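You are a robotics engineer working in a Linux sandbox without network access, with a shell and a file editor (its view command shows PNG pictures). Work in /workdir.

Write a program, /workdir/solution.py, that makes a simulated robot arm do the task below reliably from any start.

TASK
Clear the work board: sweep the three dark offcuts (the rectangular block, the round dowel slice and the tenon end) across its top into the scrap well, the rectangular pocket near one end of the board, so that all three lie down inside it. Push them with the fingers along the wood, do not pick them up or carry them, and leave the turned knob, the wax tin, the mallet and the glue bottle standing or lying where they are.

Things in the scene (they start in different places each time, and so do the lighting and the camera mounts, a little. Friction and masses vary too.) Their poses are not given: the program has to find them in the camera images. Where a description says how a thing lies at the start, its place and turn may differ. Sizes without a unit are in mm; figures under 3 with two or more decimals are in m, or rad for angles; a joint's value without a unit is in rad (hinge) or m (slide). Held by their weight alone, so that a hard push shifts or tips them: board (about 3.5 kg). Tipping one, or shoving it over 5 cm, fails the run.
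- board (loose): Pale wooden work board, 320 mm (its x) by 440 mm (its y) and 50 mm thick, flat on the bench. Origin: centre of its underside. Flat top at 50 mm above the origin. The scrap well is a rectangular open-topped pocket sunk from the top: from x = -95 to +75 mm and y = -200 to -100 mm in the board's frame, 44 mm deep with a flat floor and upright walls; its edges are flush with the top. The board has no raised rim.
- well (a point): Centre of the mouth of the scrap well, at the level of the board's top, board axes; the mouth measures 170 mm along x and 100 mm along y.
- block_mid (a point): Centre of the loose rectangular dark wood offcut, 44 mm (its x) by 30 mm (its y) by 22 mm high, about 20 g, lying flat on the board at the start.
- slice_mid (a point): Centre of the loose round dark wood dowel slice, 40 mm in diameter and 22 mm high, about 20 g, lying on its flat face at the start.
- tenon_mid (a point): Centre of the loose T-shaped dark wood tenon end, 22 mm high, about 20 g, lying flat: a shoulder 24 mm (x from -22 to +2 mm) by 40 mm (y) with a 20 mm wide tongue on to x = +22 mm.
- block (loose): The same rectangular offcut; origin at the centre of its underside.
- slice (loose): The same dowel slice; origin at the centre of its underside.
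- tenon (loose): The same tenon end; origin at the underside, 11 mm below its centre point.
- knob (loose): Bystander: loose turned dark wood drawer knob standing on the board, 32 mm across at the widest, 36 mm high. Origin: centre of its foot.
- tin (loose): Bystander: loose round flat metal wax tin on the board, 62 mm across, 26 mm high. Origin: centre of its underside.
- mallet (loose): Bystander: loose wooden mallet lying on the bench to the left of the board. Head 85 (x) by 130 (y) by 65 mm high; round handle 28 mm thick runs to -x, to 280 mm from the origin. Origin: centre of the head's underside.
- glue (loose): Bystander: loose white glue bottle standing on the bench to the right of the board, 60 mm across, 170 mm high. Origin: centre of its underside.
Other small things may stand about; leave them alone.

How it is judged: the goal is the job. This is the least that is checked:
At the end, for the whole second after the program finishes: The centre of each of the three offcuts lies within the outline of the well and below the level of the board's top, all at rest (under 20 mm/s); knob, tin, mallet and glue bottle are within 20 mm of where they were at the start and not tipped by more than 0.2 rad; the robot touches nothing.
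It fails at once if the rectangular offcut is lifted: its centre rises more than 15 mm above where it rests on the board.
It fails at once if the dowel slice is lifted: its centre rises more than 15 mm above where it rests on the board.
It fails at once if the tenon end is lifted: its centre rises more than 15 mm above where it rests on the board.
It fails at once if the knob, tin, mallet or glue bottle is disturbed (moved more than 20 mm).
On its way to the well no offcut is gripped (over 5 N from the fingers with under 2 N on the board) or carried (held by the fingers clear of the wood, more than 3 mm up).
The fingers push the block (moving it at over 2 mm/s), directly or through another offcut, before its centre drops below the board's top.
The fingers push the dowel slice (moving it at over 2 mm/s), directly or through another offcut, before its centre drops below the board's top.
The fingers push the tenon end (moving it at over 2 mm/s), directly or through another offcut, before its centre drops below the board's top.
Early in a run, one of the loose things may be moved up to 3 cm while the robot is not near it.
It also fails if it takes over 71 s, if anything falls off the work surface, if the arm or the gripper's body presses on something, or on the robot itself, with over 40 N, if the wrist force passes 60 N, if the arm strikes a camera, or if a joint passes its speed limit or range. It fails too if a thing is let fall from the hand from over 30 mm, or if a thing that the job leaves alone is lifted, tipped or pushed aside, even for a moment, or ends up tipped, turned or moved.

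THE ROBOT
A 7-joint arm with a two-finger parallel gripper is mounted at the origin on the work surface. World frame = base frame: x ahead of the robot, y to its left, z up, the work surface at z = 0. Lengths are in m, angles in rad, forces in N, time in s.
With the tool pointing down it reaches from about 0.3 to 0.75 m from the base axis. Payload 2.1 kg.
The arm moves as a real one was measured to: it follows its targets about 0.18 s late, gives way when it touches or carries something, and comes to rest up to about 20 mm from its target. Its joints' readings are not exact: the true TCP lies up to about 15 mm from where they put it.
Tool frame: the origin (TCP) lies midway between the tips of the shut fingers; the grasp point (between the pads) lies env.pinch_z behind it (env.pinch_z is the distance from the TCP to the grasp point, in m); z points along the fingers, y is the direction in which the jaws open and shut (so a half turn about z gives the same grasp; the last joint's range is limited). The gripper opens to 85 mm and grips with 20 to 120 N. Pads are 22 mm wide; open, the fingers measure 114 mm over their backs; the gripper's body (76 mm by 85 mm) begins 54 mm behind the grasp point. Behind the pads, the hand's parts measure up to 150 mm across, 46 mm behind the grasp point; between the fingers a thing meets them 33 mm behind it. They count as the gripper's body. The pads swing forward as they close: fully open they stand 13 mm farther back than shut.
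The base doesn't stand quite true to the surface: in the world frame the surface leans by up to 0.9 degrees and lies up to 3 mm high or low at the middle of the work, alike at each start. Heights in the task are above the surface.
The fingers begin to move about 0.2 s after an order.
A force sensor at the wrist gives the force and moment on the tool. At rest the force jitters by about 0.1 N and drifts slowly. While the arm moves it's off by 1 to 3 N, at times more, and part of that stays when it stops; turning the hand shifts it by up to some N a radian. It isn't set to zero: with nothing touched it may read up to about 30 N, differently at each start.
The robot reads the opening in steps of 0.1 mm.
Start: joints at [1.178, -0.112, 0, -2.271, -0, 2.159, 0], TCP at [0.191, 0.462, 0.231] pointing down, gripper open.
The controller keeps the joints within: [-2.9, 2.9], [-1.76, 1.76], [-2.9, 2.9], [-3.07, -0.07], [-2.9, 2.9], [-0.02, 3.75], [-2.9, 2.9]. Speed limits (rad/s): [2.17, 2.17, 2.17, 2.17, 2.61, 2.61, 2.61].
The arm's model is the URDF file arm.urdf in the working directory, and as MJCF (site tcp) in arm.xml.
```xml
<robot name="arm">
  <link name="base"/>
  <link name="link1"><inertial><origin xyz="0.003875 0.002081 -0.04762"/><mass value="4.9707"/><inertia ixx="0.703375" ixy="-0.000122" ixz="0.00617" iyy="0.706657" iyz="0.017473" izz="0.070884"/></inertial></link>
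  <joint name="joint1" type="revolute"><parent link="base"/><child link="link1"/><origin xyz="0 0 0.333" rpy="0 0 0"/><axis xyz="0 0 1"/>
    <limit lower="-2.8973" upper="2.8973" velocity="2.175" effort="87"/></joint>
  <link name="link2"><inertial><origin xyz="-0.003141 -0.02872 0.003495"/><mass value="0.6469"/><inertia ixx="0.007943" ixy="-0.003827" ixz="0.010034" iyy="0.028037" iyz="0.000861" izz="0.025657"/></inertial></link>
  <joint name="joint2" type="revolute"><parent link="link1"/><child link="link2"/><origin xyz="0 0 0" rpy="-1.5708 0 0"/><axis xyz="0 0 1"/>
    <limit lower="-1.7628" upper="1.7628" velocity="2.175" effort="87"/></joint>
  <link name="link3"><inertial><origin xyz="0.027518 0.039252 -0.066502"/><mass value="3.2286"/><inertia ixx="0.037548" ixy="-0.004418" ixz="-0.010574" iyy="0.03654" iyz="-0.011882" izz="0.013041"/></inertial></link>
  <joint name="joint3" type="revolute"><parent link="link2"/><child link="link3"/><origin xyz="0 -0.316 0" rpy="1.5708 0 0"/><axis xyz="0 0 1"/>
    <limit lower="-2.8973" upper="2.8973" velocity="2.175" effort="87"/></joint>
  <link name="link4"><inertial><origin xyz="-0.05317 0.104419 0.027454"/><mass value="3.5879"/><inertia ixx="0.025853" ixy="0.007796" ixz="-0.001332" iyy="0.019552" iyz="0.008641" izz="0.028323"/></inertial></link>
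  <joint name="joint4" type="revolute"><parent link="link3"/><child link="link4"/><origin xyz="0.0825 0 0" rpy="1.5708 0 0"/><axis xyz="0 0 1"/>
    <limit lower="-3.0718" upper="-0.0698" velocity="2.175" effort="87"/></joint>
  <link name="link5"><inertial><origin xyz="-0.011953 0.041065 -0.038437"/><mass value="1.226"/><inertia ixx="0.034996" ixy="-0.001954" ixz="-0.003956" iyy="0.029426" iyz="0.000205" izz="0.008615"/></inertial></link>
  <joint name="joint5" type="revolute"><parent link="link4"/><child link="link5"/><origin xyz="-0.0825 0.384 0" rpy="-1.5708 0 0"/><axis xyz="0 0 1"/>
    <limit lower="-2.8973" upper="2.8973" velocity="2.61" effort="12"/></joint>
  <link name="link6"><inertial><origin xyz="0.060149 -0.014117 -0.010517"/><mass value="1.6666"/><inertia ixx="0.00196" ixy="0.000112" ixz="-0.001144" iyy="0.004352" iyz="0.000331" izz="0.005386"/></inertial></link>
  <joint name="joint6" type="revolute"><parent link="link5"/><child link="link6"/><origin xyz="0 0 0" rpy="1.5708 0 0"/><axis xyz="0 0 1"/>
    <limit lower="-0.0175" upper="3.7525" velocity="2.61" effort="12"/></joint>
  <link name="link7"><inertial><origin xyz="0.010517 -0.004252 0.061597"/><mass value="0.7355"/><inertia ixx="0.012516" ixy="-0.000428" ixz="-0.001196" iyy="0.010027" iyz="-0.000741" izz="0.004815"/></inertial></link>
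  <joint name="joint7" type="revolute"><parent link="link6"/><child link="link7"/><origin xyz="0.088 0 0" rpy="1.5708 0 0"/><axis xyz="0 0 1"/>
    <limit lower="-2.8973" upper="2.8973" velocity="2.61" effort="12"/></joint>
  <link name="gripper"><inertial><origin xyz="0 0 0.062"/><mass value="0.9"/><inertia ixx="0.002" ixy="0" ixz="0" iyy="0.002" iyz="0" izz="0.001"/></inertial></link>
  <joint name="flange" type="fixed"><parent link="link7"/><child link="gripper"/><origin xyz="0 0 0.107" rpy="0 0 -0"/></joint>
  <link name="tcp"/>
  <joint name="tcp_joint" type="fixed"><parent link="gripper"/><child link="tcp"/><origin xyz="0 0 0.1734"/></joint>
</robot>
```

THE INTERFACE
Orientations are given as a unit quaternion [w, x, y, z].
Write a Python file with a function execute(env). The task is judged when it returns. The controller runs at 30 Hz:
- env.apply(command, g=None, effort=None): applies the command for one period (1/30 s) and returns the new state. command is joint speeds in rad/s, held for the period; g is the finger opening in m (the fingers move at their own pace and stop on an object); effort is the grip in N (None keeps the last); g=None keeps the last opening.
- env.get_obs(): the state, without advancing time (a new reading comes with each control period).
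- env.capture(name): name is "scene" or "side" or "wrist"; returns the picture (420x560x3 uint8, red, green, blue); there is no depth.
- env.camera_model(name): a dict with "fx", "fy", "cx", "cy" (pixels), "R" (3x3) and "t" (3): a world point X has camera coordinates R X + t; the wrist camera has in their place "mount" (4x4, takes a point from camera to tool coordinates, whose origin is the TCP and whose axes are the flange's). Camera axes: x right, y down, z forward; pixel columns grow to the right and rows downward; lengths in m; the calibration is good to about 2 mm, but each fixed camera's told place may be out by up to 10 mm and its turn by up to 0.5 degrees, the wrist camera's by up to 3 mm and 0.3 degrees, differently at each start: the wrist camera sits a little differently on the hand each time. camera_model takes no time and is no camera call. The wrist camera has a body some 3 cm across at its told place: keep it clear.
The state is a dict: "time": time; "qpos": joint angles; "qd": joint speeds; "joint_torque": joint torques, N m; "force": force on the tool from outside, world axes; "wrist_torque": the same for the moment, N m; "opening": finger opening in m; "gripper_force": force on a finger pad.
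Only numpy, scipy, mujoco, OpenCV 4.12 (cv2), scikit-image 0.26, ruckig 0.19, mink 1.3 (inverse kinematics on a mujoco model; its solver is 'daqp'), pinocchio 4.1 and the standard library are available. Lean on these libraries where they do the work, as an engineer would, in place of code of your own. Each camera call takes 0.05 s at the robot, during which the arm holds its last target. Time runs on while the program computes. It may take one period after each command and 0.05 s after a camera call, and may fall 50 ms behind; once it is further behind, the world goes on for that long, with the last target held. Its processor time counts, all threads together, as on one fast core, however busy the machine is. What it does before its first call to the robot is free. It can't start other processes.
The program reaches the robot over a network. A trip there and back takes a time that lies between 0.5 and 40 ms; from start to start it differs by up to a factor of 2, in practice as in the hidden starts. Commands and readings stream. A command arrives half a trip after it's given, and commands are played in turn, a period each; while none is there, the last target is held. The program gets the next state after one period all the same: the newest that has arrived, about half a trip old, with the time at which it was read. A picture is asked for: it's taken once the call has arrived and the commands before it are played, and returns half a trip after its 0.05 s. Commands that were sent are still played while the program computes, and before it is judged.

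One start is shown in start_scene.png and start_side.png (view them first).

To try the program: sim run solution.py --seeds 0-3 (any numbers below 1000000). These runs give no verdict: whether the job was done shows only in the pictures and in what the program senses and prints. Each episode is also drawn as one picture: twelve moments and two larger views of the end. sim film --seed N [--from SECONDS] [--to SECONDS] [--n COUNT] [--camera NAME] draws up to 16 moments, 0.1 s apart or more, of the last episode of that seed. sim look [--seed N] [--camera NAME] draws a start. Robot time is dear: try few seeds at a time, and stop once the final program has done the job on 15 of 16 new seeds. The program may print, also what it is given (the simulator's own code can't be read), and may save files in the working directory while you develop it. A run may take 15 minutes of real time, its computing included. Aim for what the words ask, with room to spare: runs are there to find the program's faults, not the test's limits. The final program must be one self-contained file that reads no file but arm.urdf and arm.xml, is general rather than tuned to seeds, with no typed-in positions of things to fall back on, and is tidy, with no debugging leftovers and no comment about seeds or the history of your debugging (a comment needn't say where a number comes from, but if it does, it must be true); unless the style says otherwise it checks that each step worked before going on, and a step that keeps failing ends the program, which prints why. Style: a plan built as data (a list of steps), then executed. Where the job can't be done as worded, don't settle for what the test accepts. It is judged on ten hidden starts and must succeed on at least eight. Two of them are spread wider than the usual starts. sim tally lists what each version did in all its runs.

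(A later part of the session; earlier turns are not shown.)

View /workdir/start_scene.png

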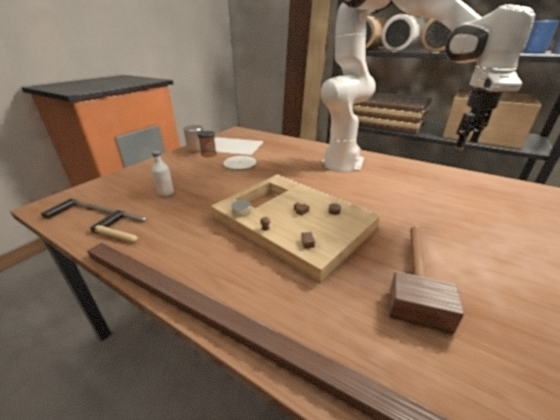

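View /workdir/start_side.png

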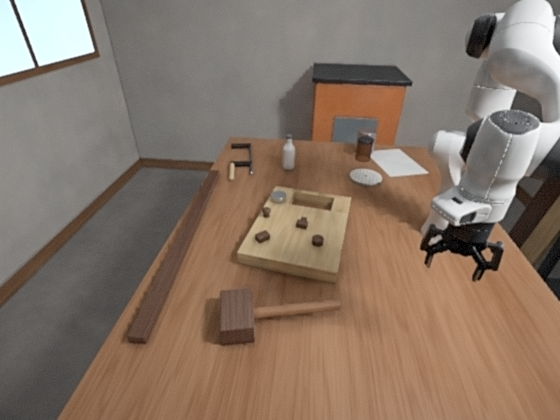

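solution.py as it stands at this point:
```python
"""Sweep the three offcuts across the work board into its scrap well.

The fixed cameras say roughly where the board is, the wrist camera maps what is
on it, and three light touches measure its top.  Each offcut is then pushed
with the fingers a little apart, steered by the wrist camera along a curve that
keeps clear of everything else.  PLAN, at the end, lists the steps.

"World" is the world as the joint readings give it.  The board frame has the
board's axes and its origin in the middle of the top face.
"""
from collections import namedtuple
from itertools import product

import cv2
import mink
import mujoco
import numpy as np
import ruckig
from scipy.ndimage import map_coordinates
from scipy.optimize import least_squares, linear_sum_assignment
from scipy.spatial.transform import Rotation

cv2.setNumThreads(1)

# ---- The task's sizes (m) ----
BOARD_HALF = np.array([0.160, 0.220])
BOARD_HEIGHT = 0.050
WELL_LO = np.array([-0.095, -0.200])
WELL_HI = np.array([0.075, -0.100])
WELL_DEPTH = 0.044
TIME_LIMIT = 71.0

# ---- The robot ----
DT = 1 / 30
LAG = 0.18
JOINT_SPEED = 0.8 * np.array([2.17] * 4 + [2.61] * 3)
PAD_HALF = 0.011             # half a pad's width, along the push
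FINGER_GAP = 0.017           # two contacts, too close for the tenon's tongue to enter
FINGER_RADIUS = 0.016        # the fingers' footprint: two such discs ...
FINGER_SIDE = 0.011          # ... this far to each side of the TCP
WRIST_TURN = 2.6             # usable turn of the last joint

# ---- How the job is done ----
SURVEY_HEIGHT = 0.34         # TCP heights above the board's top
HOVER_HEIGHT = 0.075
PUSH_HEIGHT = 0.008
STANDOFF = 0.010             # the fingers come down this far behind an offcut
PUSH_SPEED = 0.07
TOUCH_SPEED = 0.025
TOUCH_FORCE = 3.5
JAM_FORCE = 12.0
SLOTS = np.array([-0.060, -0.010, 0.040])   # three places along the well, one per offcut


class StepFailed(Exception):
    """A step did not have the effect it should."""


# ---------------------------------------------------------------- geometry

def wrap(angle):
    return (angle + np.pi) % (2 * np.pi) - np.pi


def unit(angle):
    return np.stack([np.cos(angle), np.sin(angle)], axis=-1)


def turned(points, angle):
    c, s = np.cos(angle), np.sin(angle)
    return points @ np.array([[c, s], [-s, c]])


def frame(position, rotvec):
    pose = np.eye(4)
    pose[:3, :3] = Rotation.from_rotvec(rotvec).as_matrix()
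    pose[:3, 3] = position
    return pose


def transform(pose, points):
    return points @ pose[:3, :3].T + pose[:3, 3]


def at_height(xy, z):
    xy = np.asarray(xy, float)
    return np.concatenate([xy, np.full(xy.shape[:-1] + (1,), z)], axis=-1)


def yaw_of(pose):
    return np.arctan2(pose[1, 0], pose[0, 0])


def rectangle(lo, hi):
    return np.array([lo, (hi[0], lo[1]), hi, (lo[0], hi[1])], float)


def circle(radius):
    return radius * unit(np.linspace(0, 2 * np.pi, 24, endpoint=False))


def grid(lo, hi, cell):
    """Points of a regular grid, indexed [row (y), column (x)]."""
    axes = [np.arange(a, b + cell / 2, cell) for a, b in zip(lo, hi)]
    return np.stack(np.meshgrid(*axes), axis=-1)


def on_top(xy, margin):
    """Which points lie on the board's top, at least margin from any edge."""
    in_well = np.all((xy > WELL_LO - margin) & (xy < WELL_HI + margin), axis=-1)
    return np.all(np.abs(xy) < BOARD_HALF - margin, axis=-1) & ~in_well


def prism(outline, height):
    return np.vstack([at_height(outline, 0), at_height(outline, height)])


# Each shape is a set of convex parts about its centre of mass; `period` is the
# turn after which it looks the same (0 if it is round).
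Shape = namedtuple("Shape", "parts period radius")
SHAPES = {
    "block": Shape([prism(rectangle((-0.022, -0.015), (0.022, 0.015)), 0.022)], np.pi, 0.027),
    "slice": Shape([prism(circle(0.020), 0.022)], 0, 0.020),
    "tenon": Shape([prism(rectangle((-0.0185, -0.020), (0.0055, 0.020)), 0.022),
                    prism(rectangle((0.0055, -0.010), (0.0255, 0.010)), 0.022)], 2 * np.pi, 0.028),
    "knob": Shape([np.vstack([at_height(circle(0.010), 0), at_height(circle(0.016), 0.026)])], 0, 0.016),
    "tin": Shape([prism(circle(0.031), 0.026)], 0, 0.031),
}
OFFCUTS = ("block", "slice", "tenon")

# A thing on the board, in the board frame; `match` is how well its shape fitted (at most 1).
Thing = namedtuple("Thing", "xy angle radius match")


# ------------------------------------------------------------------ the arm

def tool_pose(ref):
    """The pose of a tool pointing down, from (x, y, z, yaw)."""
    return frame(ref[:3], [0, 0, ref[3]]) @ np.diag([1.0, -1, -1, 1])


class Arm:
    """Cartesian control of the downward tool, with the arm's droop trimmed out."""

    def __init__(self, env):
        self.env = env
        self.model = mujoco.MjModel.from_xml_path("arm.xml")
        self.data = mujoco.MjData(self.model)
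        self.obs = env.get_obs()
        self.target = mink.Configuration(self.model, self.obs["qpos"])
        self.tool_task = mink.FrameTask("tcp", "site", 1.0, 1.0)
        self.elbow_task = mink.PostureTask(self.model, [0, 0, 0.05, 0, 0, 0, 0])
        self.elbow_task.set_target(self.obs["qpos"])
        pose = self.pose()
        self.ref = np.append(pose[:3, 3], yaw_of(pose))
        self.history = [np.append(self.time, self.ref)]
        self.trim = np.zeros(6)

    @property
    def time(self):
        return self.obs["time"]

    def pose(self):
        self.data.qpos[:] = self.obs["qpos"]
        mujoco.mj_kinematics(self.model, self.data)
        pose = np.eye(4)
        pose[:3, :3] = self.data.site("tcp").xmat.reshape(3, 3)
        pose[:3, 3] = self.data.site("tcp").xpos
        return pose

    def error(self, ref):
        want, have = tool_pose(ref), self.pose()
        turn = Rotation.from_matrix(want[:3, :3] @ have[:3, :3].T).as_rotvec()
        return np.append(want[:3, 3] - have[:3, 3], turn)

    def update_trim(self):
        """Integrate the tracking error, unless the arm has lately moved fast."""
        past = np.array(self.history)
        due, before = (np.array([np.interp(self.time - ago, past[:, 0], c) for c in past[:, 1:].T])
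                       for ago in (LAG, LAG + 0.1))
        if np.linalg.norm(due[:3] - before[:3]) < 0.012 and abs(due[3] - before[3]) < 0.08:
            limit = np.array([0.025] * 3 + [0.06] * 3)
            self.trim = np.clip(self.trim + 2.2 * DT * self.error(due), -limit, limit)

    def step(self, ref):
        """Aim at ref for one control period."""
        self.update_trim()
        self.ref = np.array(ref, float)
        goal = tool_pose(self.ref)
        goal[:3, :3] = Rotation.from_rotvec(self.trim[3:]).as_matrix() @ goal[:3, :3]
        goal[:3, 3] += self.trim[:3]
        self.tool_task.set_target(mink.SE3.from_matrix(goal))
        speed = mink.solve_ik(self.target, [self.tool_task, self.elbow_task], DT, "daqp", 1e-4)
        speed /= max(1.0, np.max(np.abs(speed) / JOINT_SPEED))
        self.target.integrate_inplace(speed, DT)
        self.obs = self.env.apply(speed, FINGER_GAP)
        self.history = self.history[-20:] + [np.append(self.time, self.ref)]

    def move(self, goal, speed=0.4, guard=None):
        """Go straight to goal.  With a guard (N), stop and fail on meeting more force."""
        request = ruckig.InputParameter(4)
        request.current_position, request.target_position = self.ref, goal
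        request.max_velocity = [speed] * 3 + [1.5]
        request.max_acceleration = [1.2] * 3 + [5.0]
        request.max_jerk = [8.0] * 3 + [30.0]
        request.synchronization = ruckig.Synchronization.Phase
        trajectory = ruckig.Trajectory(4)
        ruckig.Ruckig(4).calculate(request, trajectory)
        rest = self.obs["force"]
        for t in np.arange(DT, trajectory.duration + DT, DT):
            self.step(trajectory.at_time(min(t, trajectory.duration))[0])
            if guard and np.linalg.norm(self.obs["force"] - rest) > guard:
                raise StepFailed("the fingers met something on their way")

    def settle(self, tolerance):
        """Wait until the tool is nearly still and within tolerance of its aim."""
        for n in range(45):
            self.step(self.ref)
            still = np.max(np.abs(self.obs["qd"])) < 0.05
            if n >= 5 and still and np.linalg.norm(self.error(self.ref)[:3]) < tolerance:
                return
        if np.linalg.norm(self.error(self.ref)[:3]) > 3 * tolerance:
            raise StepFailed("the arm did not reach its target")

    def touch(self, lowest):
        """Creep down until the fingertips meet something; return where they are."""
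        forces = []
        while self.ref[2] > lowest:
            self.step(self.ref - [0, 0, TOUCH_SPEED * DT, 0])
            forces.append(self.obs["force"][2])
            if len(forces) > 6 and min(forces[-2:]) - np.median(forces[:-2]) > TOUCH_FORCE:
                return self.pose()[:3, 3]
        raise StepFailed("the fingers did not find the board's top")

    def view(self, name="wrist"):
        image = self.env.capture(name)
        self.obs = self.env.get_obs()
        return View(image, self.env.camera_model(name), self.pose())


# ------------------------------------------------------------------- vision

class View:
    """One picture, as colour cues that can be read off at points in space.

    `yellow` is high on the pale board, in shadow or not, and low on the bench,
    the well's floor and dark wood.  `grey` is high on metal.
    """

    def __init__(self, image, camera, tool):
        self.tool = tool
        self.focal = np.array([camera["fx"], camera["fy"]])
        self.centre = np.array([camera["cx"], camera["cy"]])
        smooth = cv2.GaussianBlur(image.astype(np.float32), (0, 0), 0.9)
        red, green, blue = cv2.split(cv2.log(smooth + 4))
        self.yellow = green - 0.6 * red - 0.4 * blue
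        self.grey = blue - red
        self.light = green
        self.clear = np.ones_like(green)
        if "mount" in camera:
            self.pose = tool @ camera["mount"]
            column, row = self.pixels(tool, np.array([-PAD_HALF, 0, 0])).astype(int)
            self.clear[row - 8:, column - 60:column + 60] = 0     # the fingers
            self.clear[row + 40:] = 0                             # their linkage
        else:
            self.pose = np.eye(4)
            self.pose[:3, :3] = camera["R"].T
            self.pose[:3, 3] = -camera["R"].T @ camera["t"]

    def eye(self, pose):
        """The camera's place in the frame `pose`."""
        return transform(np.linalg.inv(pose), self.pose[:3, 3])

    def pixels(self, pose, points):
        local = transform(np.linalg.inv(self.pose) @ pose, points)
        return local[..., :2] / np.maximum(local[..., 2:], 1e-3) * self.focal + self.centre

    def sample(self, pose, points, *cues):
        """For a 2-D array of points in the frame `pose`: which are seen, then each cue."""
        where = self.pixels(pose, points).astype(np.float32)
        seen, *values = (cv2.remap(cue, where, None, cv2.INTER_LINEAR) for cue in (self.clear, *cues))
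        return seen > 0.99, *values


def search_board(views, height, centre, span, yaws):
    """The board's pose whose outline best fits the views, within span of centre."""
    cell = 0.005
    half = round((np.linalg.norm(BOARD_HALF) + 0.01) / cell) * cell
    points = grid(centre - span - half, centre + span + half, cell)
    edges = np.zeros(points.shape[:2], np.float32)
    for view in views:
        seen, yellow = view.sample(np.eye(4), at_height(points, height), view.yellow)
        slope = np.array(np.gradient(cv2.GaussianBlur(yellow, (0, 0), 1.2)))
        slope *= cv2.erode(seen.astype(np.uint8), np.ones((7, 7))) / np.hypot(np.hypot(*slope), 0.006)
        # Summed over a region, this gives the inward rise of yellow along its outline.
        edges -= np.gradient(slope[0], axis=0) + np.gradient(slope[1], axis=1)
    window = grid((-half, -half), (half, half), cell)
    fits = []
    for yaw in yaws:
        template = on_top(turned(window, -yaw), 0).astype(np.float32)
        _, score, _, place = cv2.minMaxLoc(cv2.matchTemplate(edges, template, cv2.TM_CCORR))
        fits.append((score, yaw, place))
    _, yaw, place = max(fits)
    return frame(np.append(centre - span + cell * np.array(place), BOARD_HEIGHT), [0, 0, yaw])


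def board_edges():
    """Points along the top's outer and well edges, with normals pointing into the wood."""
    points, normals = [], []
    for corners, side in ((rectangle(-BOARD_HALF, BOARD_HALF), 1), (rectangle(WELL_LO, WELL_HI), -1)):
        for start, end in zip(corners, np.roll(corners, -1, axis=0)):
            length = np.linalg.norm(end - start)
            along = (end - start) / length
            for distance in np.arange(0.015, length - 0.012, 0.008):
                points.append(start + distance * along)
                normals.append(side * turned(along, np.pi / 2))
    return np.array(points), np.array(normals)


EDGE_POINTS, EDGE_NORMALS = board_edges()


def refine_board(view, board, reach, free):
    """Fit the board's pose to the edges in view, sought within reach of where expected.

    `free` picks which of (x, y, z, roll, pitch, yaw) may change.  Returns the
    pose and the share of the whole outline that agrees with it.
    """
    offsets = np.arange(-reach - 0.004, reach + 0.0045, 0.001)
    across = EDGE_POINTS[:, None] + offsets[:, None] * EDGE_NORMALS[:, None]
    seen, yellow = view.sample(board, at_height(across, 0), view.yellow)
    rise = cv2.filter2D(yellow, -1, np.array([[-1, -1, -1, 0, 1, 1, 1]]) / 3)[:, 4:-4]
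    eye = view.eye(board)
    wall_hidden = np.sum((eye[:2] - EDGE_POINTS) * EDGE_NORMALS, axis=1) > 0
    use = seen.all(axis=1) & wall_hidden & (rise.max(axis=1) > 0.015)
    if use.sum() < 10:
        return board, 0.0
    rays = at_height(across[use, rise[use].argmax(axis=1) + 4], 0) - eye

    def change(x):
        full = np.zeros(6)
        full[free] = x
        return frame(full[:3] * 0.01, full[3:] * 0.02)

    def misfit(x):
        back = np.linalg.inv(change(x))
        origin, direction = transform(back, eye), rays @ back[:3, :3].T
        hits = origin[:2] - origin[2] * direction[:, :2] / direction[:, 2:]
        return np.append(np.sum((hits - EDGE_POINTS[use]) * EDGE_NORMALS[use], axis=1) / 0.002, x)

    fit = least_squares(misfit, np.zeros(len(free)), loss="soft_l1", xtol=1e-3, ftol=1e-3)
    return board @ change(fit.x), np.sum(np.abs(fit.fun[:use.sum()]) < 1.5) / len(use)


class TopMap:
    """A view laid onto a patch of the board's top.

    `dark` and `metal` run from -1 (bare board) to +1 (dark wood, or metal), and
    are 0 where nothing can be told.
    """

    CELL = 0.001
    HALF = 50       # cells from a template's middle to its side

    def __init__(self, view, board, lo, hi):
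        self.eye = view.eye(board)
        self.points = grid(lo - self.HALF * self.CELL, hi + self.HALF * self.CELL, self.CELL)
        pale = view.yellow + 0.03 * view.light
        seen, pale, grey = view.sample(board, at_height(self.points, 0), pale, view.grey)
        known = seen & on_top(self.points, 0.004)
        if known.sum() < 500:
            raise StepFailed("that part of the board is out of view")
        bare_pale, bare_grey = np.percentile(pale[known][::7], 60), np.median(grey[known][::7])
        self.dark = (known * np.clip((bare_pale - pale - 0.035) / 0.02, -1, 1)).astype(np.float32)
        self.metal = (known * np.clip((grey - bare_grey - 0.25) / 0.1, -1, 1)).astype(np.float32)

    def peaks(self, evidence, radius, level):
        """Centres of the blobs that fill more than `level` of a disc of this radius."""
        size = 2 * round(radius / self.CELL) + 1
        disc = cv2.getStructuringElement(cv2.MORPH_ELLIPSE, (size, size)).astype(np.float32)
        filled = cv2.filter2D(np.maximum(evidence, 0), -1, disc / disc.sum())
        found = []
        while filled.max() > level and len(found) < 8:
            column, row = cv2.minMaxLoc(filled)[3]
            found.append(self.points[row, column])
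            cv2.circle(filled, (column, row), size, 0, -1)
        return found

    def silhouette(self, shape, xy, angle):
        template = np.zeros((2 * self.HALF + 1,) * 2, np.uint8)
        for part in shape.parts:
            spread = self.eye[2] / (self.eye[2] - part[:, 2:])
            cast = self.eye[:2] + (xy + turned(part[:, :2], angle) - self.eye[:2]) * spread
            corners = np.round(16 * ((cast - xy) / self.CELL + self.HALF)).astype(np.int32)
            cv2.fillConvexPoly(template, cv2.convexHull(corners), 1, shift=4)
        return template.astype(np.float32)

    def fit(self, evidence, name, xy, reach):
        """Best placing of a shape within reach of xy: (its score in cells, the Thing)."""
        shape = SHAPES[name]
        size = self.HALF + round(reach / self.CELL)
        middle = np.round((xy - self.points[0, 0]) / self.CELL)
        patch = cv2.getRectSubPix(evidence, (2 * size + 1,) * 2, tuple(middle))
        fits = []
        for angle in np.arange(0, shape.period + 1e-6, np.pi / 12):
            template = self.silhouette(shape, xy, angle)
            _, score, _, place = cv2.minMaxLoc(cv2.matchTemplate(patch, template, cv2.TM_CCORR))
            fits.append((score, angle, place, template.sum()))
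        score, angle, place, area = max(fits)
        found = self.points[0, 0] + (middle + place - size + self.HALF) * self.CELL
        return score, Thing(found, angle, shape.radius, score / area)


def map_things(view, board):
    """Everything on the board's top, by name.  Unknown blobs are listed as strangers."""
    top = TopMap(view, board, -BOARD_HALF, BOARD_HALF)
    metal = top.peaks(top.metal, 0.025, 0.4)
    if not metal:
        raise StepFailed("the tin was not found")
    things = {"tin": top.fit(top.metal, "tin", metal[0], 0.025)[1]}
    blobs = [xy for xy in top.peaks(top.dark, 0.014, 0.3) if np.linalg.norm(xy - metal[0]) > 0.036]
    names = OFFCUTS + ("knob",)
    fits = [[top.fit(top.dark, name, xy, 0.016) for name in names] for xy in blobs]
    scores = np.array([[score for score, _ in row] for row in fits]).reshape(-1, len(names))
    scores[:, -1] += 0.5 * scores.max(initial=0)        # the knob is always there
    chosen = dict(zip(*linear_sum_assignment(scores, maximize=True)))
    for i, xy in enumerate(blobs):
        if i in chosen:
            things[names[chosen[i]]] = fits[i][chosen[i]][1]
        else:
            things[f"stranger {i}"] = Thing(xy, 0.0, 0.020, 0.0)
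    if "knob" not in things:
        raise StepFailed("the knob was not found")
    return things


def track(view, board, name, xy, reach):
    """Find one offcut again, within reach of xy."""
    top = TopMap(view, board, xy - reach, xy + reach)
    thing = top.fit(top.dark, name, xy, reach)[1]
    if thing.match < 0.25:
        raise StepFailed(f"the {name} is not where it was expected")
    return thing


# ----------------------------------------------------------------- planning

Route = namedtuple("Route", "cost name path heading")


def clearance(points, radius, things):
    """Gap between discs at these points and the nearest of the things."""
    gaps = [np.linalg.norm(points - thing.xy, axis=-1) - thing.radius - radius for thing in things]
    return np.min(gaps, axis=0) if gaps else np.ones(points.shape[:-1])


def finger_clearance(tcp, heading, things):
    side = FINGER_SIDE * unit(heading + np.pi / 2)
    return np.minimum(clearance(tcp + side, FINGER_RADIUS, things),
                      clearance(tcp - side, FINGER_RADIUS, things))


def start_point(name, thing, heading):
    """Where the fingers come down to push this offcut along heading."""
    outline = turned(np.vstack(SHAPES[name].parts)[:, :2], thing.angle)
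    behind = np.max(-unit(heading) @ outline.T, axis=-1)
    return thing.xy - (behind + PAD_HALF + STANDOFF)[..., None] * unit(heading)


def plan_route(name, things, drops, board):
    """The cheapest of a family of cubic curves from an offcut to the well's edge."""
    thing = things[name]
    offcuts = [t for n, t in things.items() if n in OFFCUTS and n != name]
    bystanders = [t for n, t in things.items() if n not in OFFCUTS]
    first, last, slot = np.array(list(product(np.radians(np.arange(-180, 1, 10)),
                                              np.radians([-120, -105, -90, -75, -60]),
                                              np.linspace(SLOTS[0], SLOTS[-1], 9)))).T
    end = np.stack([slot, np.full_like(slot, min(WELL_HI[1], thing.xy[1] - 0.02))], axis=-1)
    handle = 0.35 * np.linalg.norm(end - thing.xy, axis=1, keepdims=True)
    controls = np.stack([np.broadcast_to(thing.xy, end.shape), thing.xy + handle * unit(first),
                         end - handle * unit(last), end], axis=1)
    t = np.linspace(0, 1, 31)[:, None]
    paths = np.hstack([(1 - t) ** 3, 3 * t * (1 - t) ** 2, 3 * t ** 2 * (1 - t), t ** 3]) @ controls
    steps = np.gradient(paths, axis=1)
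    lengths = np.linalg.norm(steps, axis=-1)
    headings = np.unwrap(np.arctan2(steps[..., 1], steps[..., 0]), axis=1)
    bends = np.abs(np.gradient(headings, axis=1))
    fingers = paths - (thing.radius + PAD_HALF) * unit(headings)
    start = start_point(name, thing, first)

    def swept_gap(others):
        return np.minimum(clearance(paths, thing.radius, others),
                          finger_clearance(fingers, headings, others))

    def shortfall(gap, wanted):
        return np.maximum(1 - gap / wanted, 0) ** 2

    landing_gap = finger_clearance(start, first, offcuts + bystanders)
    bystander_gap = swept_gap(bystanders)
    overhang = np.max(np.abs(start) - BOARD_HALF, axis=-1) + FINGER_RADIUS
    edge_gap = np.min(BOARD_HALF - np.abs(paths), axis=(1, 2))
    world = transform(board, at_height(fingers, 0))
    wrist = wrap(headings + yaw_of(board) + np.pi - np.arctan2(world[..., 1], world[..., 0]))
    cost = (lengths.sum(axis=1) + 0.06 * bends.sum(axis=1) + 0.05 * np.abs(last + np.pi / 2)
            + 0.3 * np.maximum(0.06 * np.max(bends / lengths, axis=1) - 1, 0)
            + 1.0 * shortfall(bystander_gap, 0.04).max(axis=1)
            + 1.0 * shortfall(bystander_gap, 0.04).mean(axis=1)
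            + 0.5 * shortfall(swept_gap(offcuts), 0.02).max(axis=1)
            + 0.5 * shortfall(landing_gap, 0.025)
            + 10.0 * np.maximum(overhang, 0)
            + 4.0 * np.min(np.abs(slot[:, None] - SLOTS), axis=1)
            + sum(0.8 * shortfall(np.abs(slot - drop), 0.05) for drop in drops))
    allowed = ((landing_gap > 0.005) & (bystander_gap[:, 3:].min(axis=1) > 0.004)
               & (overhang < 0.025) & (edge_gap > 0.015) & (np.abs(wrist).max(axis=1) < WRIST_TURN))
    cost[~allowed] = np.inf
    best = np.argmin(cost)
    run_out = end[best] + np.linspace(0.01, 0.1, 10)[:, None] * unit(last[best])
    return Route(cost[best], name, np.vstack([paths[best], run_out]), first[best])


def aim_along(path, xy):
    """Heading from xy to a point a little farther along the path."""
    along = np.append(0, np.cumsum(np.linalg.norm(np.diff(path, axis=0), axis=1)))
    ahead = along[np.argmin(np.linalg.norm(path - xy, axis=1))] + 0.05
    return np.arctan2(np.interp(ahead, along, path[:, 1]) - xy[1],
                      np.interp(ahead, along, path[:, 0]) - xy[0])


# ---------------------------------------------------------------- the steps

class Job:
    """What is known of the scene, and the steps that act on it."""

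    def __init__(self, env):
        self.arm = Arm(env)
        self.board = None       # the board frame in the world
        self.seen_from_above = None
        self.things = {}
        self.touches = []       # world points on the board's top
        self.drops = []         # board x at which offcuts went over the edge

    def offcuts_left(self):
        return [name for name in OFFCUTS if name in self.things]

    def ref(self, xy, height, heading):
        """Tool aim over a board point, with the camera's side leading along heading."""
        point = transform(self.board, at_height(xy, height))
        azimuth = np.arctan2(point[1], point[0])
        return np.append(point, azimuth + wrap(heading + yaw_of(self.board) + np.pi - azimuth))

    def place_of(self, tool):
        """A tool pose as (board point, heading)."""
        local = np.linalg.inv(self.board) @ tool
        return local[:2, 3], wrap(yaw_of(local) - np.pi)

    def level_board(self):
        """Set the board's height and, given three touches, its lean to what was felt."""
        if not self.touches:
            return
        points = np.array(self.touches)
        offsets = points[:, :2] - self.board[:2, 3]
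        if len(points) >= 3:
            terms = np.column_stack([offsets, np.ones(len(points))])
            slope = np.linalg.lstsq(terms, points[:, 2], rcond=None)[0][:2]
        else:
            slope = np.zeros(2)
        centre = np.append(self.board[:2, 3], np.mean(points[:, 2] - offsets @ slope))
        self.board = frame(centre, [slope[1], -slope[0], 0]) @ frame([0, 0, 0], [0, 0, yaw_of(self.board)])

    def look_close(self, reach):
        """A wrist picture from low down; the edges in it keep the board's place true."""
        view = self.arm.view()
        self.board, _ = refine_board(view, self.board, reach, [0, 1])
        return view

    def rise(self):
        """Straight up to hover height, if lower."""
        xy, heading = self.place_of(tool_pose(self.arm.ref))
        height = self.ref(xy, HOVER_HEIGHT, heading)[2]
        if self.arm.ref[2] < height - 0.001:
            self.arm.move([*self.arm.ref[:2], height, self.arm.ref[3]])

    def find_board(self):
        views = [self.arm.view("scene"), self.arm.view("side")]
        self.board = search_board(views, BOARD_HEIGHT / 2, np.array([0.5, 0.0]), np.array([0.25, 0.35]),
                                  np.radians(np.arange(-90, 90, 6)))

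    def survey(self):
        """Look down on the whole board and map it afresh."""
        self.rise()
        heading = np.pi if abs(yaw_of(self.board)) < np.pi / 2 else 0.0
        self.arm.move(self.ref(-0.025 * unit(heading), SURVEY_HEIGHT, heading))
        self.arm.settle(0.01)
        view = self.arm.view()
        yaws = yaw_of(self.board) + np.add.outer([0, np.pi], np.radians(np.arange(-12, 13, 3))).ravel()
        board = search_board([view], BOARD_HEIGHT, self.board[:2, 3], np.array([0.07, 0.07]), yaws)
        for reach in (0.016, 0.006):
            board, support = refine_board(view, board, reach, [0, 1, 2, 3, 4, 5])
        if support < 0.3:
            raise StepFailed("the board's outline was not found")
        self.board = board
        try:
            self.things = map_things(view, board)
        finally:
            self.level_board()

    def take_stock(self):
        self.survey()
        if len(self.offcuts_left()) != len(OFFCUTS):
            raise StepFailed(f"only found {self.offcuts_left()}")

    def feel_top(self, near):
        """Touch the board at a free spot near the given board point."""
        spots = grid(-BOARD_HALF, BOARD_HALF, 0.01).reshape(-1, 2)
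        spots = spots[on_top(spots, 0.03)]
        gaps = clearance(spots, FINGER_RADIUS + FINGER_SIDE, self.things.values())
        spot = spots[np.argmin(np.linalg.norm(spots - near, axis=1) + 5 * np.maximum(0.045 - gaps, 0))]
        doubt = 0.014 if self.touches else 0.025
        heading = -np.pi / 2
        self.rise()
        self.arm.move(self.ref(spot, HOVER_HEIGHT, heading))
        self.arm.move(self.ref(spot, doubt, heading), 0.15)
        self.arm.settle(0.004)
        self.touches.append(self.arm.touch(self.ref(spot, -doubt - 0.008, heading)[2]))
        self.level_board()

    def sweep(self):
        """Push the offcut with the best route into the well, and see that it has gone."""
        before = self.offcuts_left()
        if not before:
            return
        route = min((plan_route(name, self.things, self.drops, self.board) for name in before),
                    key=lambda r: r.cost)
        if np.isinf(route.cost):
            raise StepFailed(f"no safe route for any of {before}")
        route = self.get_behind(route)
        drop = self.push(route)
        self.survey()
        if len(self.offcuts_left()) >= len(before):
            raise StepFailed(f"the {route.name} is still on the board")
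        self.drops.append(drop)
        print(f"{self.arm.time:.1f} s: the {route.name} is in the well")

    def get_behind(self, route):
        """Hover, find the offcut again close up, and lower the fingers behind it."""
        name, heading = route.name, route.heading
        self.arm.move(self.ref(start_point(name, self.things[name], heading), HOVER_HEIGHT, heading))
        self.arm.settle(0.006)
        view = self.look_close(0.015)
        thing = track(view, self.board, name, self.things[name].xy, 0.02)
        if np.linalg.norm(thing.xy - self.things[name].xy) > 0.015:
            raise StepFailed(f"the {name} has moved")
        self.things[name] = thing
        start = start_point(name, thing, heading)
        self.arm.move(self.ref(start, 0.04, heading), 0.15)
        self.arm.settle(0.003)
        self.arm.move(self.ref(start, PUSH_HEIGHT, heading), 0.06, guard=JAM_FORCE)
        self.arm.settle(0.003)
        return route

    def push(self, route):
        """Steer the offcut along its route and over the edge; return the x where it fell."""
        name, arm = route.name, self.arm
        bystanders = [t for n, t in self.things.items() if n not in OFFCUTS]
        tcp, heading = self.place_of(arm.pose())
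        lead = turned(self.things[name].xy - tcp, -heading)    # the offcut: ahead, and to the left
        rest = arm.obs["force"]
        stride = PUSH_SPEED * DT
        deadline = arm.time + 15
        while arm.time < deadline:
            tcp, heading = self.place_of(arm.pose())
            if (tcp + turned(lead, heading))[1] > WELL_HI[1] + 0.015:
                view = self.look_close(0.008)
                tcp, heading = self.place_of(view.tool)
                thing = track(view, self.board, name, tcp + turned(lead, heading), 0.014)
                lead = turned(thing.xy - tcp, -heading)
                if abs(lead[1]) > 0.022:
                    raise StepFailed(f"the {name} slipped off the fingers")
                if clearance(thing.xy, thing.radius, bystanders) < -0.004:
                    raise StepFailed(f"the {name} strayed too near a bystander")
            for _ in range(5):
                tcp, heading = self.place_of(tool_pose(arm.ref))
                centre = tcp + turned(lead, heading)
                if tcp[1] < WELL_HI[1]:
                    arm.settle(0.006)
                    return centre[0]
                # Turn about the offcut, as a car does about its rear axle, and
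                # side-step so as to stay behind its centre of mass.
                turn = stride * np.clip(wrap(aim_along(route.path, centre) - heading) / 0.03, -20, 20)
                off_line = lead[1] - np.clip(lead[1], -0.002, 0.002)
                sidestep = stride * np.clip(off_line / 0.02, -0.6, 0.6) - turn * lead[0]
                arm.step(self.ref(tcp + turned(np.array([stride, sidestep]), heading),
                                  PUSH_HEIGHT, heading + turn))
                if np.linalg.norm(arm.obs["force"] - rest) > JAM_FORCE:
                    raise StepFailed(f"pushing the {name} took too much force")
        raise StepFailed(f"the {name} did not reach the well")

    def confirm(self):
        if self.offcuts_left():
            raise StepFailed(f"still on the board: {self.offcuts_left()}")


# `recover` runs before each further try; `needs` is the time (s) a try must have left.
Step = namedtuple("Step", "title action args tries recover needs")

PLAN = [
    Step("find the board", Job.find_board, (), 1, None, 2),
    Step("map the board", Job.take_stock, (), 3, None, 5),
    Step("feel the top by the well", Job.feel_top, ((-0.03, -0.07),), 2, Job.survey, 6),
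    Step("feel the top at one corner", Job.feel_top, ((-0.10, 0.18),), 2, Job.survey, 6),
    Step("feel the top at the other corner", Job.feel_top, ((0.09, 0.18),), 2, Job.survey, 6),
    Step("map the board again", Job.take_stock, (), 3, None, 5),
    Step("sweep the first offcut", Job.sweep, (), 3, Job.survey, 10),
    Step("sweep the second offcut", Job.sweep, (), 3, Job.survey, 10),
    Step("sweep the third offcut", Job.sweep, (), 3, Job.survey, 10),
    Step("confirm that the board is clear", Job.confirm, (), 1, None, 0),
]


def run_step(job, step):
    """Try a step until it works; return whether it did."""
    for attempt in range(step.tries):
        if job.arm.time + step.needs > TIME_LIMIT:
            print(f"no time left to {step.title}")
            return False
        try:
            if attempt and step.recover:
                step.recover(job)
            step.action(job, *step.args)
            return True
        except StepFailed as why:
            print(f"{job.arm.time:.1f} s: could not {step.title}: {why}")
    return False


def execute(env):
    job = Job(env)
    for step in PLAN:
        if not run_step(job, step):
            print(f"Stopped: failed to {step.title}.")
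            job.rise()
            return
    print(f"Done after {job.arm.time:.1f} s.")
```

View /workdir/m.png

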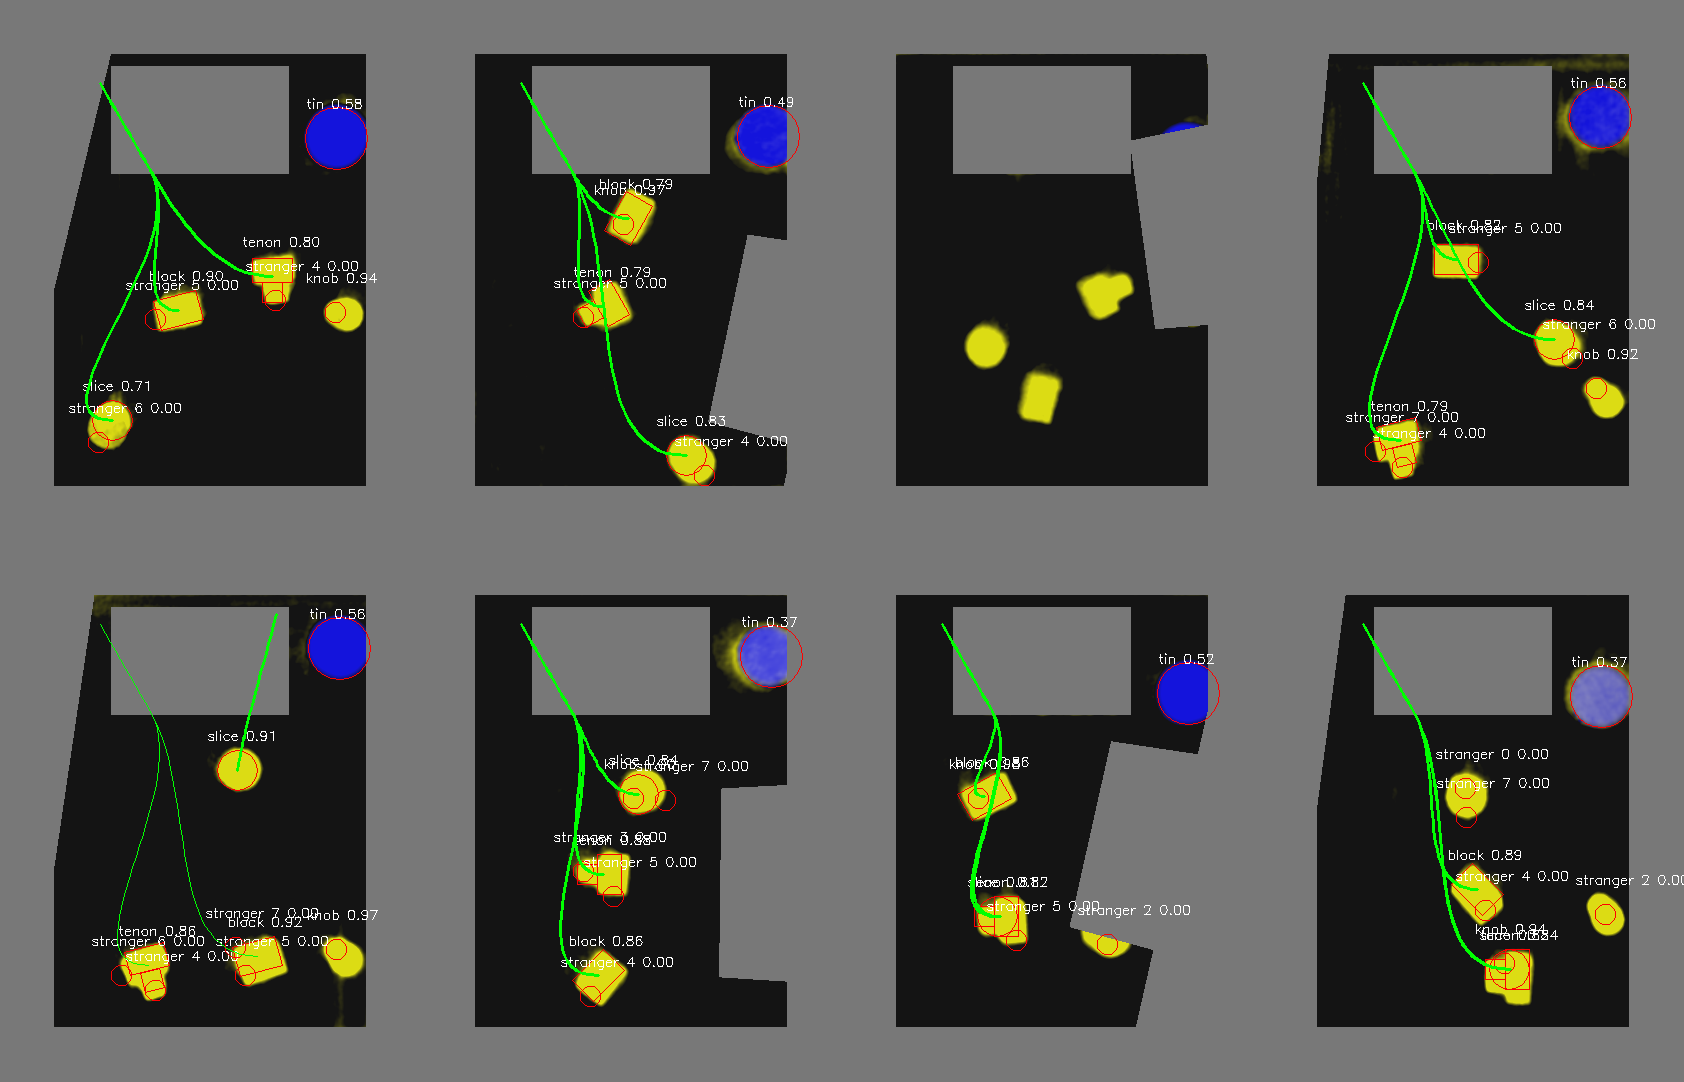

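```bash
cd /workdir; python - <<'E'
s=open('solution.py').read()
a=s.index("    def peaks(self"); b=s.index("    def silhouette")
s=s[:a]+'''    def densest(self, evidence, sigma):
        """Where the evidence is thickest, and how thick it is there (0 to 1)."""
        _, level, _, (column, row) = cv2.minMaxLoc(
            cv2.GaussianBlur(np.maximum(evidence, 0), (0, 0), sigma / self.CELL))
        return self.points[row, column], level

    def erase(self, evidence, name, thing, margin):
        """Remove the evidence that a thing accounts for."""
        size = 2 * round(margin / self.CELL) + 1
        cover = cv2.dilate(self.silhouette(SHAPES[name], thing.xy, thing.angle), np.ones((size, size)))
        shift = (thing.xy - self.points[0, 0]) / self.CELL - self.HALF
        cover = cv2.warpAffine(cover, np.column_stack([np.eye(2), shift]), evidence.shape[::-1])
        evidence[(cover > 0) & (evidence > 0)] = 0

'''+s[b:]
a=s.index("    metal = top.peaks"); b=s.index("    if \"knob\" not in things")
s=s[:a]+'''    xy, level = top.densest(top.metal, 0.014)
    if level < 0.4:
        raise StepFailed("the tin was not found")
    things = {"tin": top.fit(top.metal, "tin", xy, 0.025)[1]}
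    top.erase(top.dark, "tin", things["tin"], 0.008)
    names = OFFCUTS + ("knob",)
    blobs, scores = [], []
    while len(blobs) < 7:
        xy, level = top.densest(top.dark, 0.009)
        if level < 0.45:
            break
        score, fitted = zip(*(top.fit(top.dark, name, xy, 0.018) for name in names))
        best = np.argmax(score)
        top.erase(top.dark, names[best], fitted[best], 0.003)
        blobs.append(fitted)
        scores.append(score)
    scores = np.reshape(scores, (-1, len(names)))
    scores[:, -1] += 1e4        # the knob is always among them
    chosen = dict(zip(*linear_sum_assignment(scores, maximize=True)))
    for i, fitted in enumerate(blobs):
        if i in chosen:
            things[names[chosen[i]]] = fitted[chosen[i]]
        else:
            things[f"stranger {i}"] = fitted[-1]
'''+s[b:]
s=s.replace("(grey - bare_grey - 0.25) / 0.1","(grey - bare_grey - 0.2) / 0.06")
s=s.replace("HALF = 50 ","HALF = 60 ")
open('solution.py','w').write(s)
E
OMP_NUM_THREADS=1 python off.py
cat > dev.py <<'E'
# development wrapper: logs pictures and states
import pickle, numpy as np
exec(open('solution.py').read())
_exec=execute
def execute(env):
    np.set_printoptions(precision=4,suppress=True,linewidth=200)
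    L=dict(steps=[],shots=[],tracks=[],routes=[],cams={n:env.camera_model(n) for n in ('scene','side','wrist')})
    J=[]
    ji=Job.__init__
    def init(self,env): ji(self,env); J.append(self)
    Job.__init__=init
    st=Arm.step
    def step(self,ref):
        st(self,ref); L['steps'].append((self.time,self.ref.copy(),self.pose(),self.obs['force'],self.trim.copy(),None if J[0].board is None else J[0].board.copy()))
    Arm.step=step
    vi=View.__init__
    def vinit(self,image,camera,tool):
        vi(self,image,camera,tool); L['shots'].append((J[0].arm.time,image,tool,J[0].board))
    View.__init__=vinit
    tr=track
    def trk(view,board,name,xy,reach):
        t=tr(view,board,name,xy,reach); L['tracks'].append((len(L['shots'])-1,name,tuple(t),board)); return t
    globals()['track']=trk
    mt=map_things
    def mth(view,board):
        t=mt(view,board); print('%.1f map'%J[0].arm.time,board[:3,3],board[:2,2],round(yaw_of(board),3),' '.join('%s(%d,%d|%.2f)'%(n,*(x.xy*1e3),x.match) for n,x in t.items())); return t
    globals()['map_things']=mth
    to=Arm.touch
    def touch(self,lo):
        p=to(self,lo); print('%.1f touch'%self.time,p); return p
    Arm.touch=touch
    pu=Job.push
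    def push(self,r):
        L['routes'].append((self.arm.time,tuple(r),{k:tuple(v) for k,v in self.things.items()}));t0=self.arm.time
        d=pu(self,r); print('%.1f-%.1f push'%(t0,self.arm.time),r.name,'cost %.2f head %.0f slot %.0f drop %.0f'%(r.cost,np.degrees(r.heading),r.path[30,0]*1e3,d*1e3)); return d
    Job.push=push
    try: _exec(env)
    finally:
        n='d/r_%05d.pkl'%int(L['cams']['scene']['t'][0]*1e5); pickle.dump(L,open(n,'wb')); print(n)
E
```

View /workdir/m.png

```text
d/p1_282782.pkl [ 0.53  -0.035  0.05 ] -0.209 [ 0.544 -0.017  0.059] -0.217 [-0.03  -0.004] 0.64
    [0.038 0.032 0.215 0.034] [np.float64(0.16), np.float64(0.34), np.float64(0.47)]
d/p2_23044.pkl [ 0.56 -0.09  0.05] -0.209 [ 0.585 -0.074  0.058] -0.188 [-0.033 -0.   ] 0.72
    [0.035 0.032 0.165 0.019] [np.float64(0.14), np.float64(0.32)]
d/p2_23582.pkl [ 0.575 -0.02   0.05 ] 0.209 [ 0.594 -0.015  0.062] 0.157 [-0.026 -0.005] 0.73
the tin was not found
d/p2_24856.pkl [0.495 0.02  0.05 ] -0.105 [0.511 0.041 0.059] -0.074 [-0.032 -0.006] 0.59
    [0.032 0.032 0.199 0.033] [np.float64(0.1), np.float64(0.77), np.float64(0.41)]
d/p2_26973.pkl [ 0.49 -0.03  0.05] -0.105 [ 0.495 -0.016  0.059] -0.131 [-0.03  -0.015] 0.59
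    [0.033 0.031 0.197 0.033] [np.float64(0.37), np.float64(0.08), np.float64(0.26)]
d/p2_27529.pkl [ 0.605 -0.08   0.05 ] 0.0 [ 0.599 -0.108  0.064] 0.01 [-0.034 -0.003] 0.74
    [0.031 0.031 0.166 0.019] [np.float64(0.48), np.float64(0.35)]
d/p2_28105.pkl [ 0.635 -0.055  0.05 ] -0.209 [ 0.648 -0.05   0.062] -0.192 [-0.028 -0.017] 0.41
    [0.032 0.031 0.16  0.019] [np.float64(0.1), np.float64(0.28)]
d/p2_29020.pkl [0.495 0.055 0.05 ] -0.105 [0.501 0.079 0.057] -0.115 [-0.036 -0.007] 0.57
    [0.032 0.031 0.196 0.032] [np.float64(0.42), np.float64(0.15), np.float64(0.94)]
```

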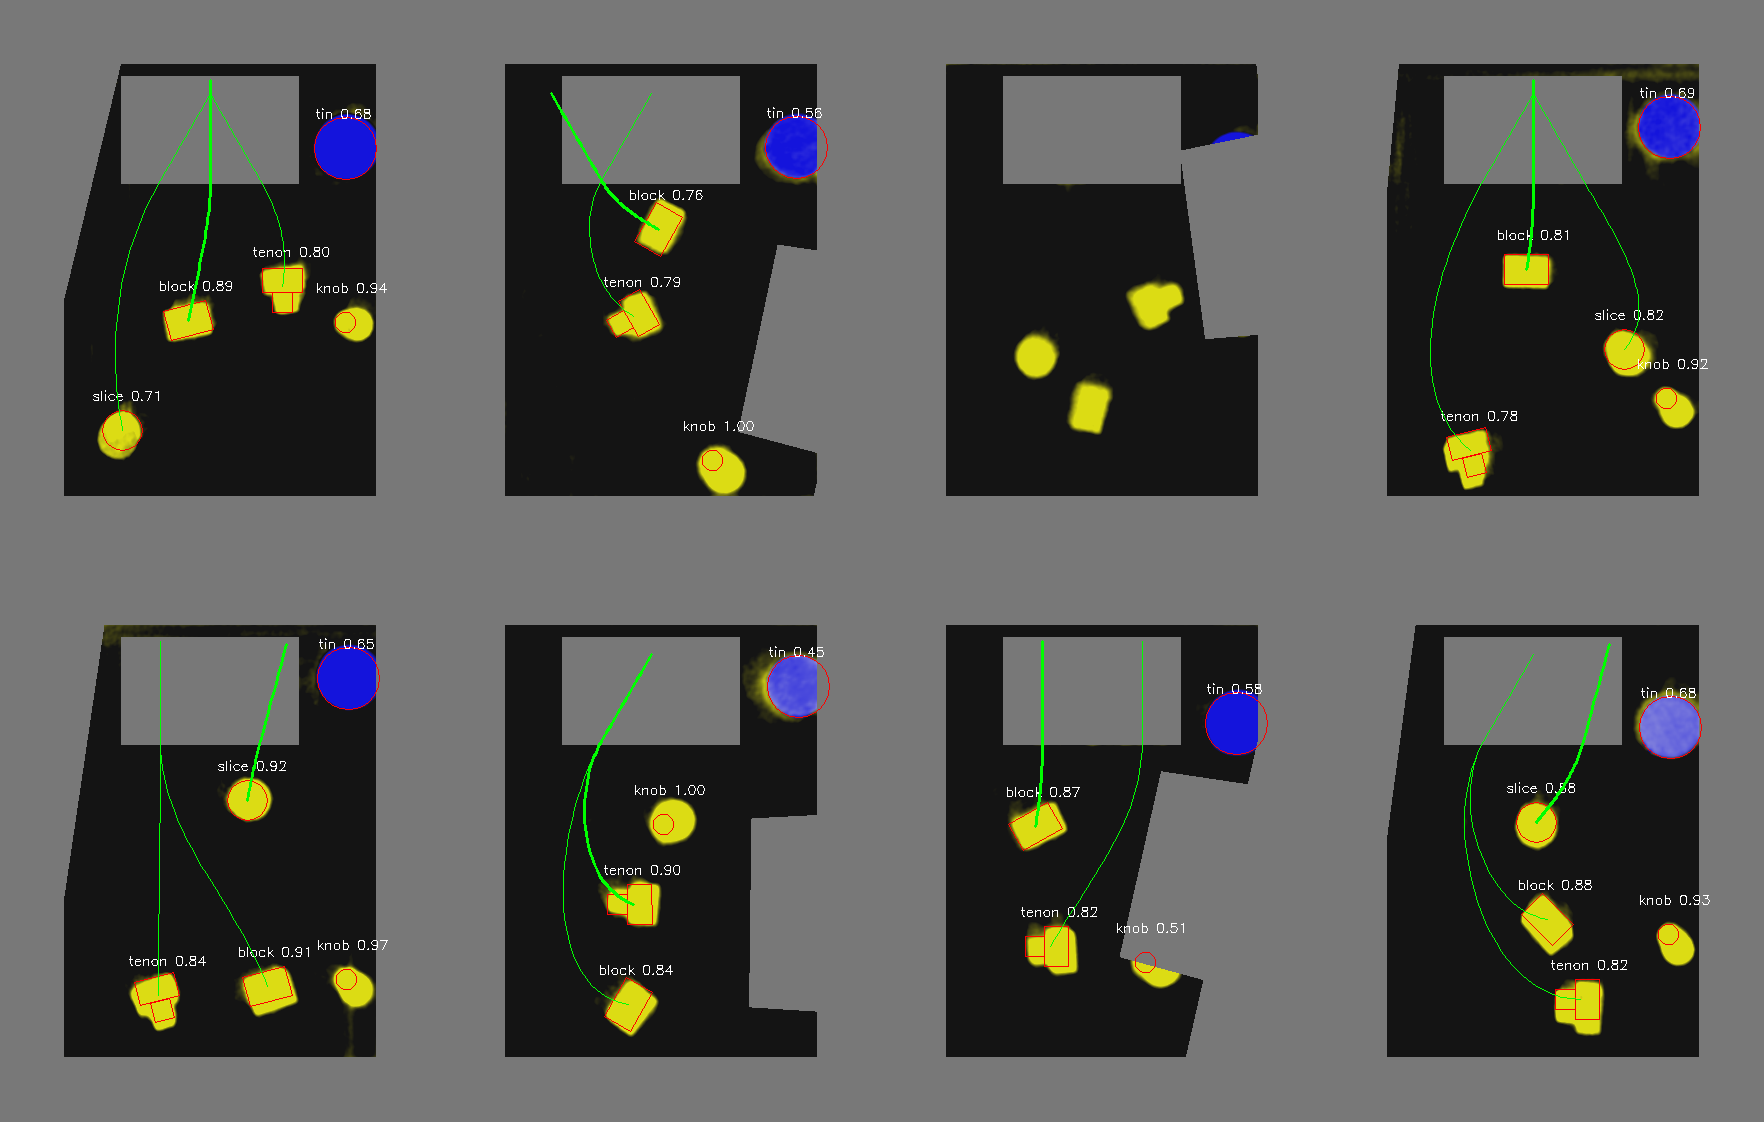

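```bash
cd /workdir; sim run dev.py --seeds 0-1
```

```text
seed 0: ran (57.68 s, 1.18 s of it while the program computed)
  peaks (forces smoothed over 0.04 s; joint_speed as a share of its limit): {'wrist_N': 9.32, 'joint_speed': 0.64}
  printed:
    2.5 map [ 0.5443 -0.0188  0.0596] [-0.028   0.0005] -0.22 tin(127,-130|0.68) tenon(62,5|0.78) slice(-99,149|0.77) block(-31,38|0.88) knob(125,40|0.95)
    6.4 touch [ 0.4994 -0.0807  0.0566]
    10.0 touch [0.5771 0.1584 0.06  ]
    13.3 touch [0.6751 0.1393 0.0612]
    16.3 map [ 0.5446 -0.0178  0.0594] [-0.0299  0.0007] -0.22 tin(127,-130|0.67) tenon(63,6|0.77) slice(-98,149|0.78) block(-31,38|0.87) knob(126,40|0.96)
    22.8-26.6 push block cost 0.16 head -80 slot -10 drop -7
    29.5 map [ 0.5445 -0.0186  0.0596] [-0.0287 -0.0009] -0.22 tin(127,-130|0.67) tenon(62,6|0.78) slice(-98,149|0.77) knob(125,41|0.95)
    29.5 s: the block is in the well
    35.9-42.0 push slice cost 0.28 head -80 slot -60 drop -59
    44.8 map [ 0.5443 -0.0187  0.0595] [-0.03   -0.0015] -0.22 tin(127,-130|0.67) tenon(61,6|0.77) knob(126,41|0.95)
    44.8 s: the slice is in the well
    50.1-53.4 push tenon cost 0.41 head -80 slot 40 drop -1
    56.2 map [ 0.5445 -0.0189  0.0593] [-0.0297 -0.0022] -0.219 tin(127,-130|0.66) knob(125,41|0.95)
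    56.2 s: the tenon is in the well
    Done after 56.2 s.
    d/r_26013.pkl
seed 1: ran (56.98 s, 1.19 s of it while the program computed)
  peaks (forces smoothed over 0.04 s; joint_speed as a share of its limit): {'wrist_N': 11.49, 'joint_speed': 0.66}
  printed:
    2.5 map [ 0.5947 -0.0135  0.0611] [-0.0311 -0.0011] 0.155 tin(129,-114|0.66) slice(-68,72|0.69) tenon(48,21|0.60) block(-14,122|0.57) knob(123,35|0.77)
    6.5 touch [ 0.5755 -0.0876  0.0576]
    10.4 touch [0.4676 0.1483 0.0585]
    13.9 touch [0.6593 0.179  0.0615]
    16.9 map [ 0.5953 -0.0132  0.0609] [-0.031  -0.0024] 0.154 tin(128,-114|0.67) tenon(48,21|0.60) slice(-68,72|0.66) block(-15,123|0.55) knob(122,36|0.81)
    22.1-25.6 push tenon cost 0.24 head -90 slot 40 drop 49
    28.3 map [ 0.5947 -0.0135  0.0607] [-0.0335 -0.0032] 0.152 tin(128,-114|0.67) slice(-68,72|0.69) block(-15,123|0.59) knob(122,36|0.80)
    28.3 s: the tenon is in the well
    34.9-39.6 push slice cost 0.25 head -50 slot -10 drop -9
    42.5 map [ 0.5951 -0.0134  0.0606] [-0.0302 -0.002 ] 0.154 tin(128,-114|0.67) block(-15,123|0.55) knob(122,36|0.80)
    42.5 s: the slice is in the well
    47.5-52.9 push block cost 0.25 head -100 slot -60 drop -48
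    55.4 map [ 0.5952 -0.0137  0.0614] [-0.0308 -0.0044] 0.153 tin(128,-114|0.67) knob(122,36|0.82)
    55.4 s: the block is in the well
    Done after 55.4 s.
    d/r_23582.pkl
seed 0 drawn, picture: /workdir/pics/film_13_0.png
seed 1 drawn, picture: /workdir/pics/film_13_1.png
2 run
```

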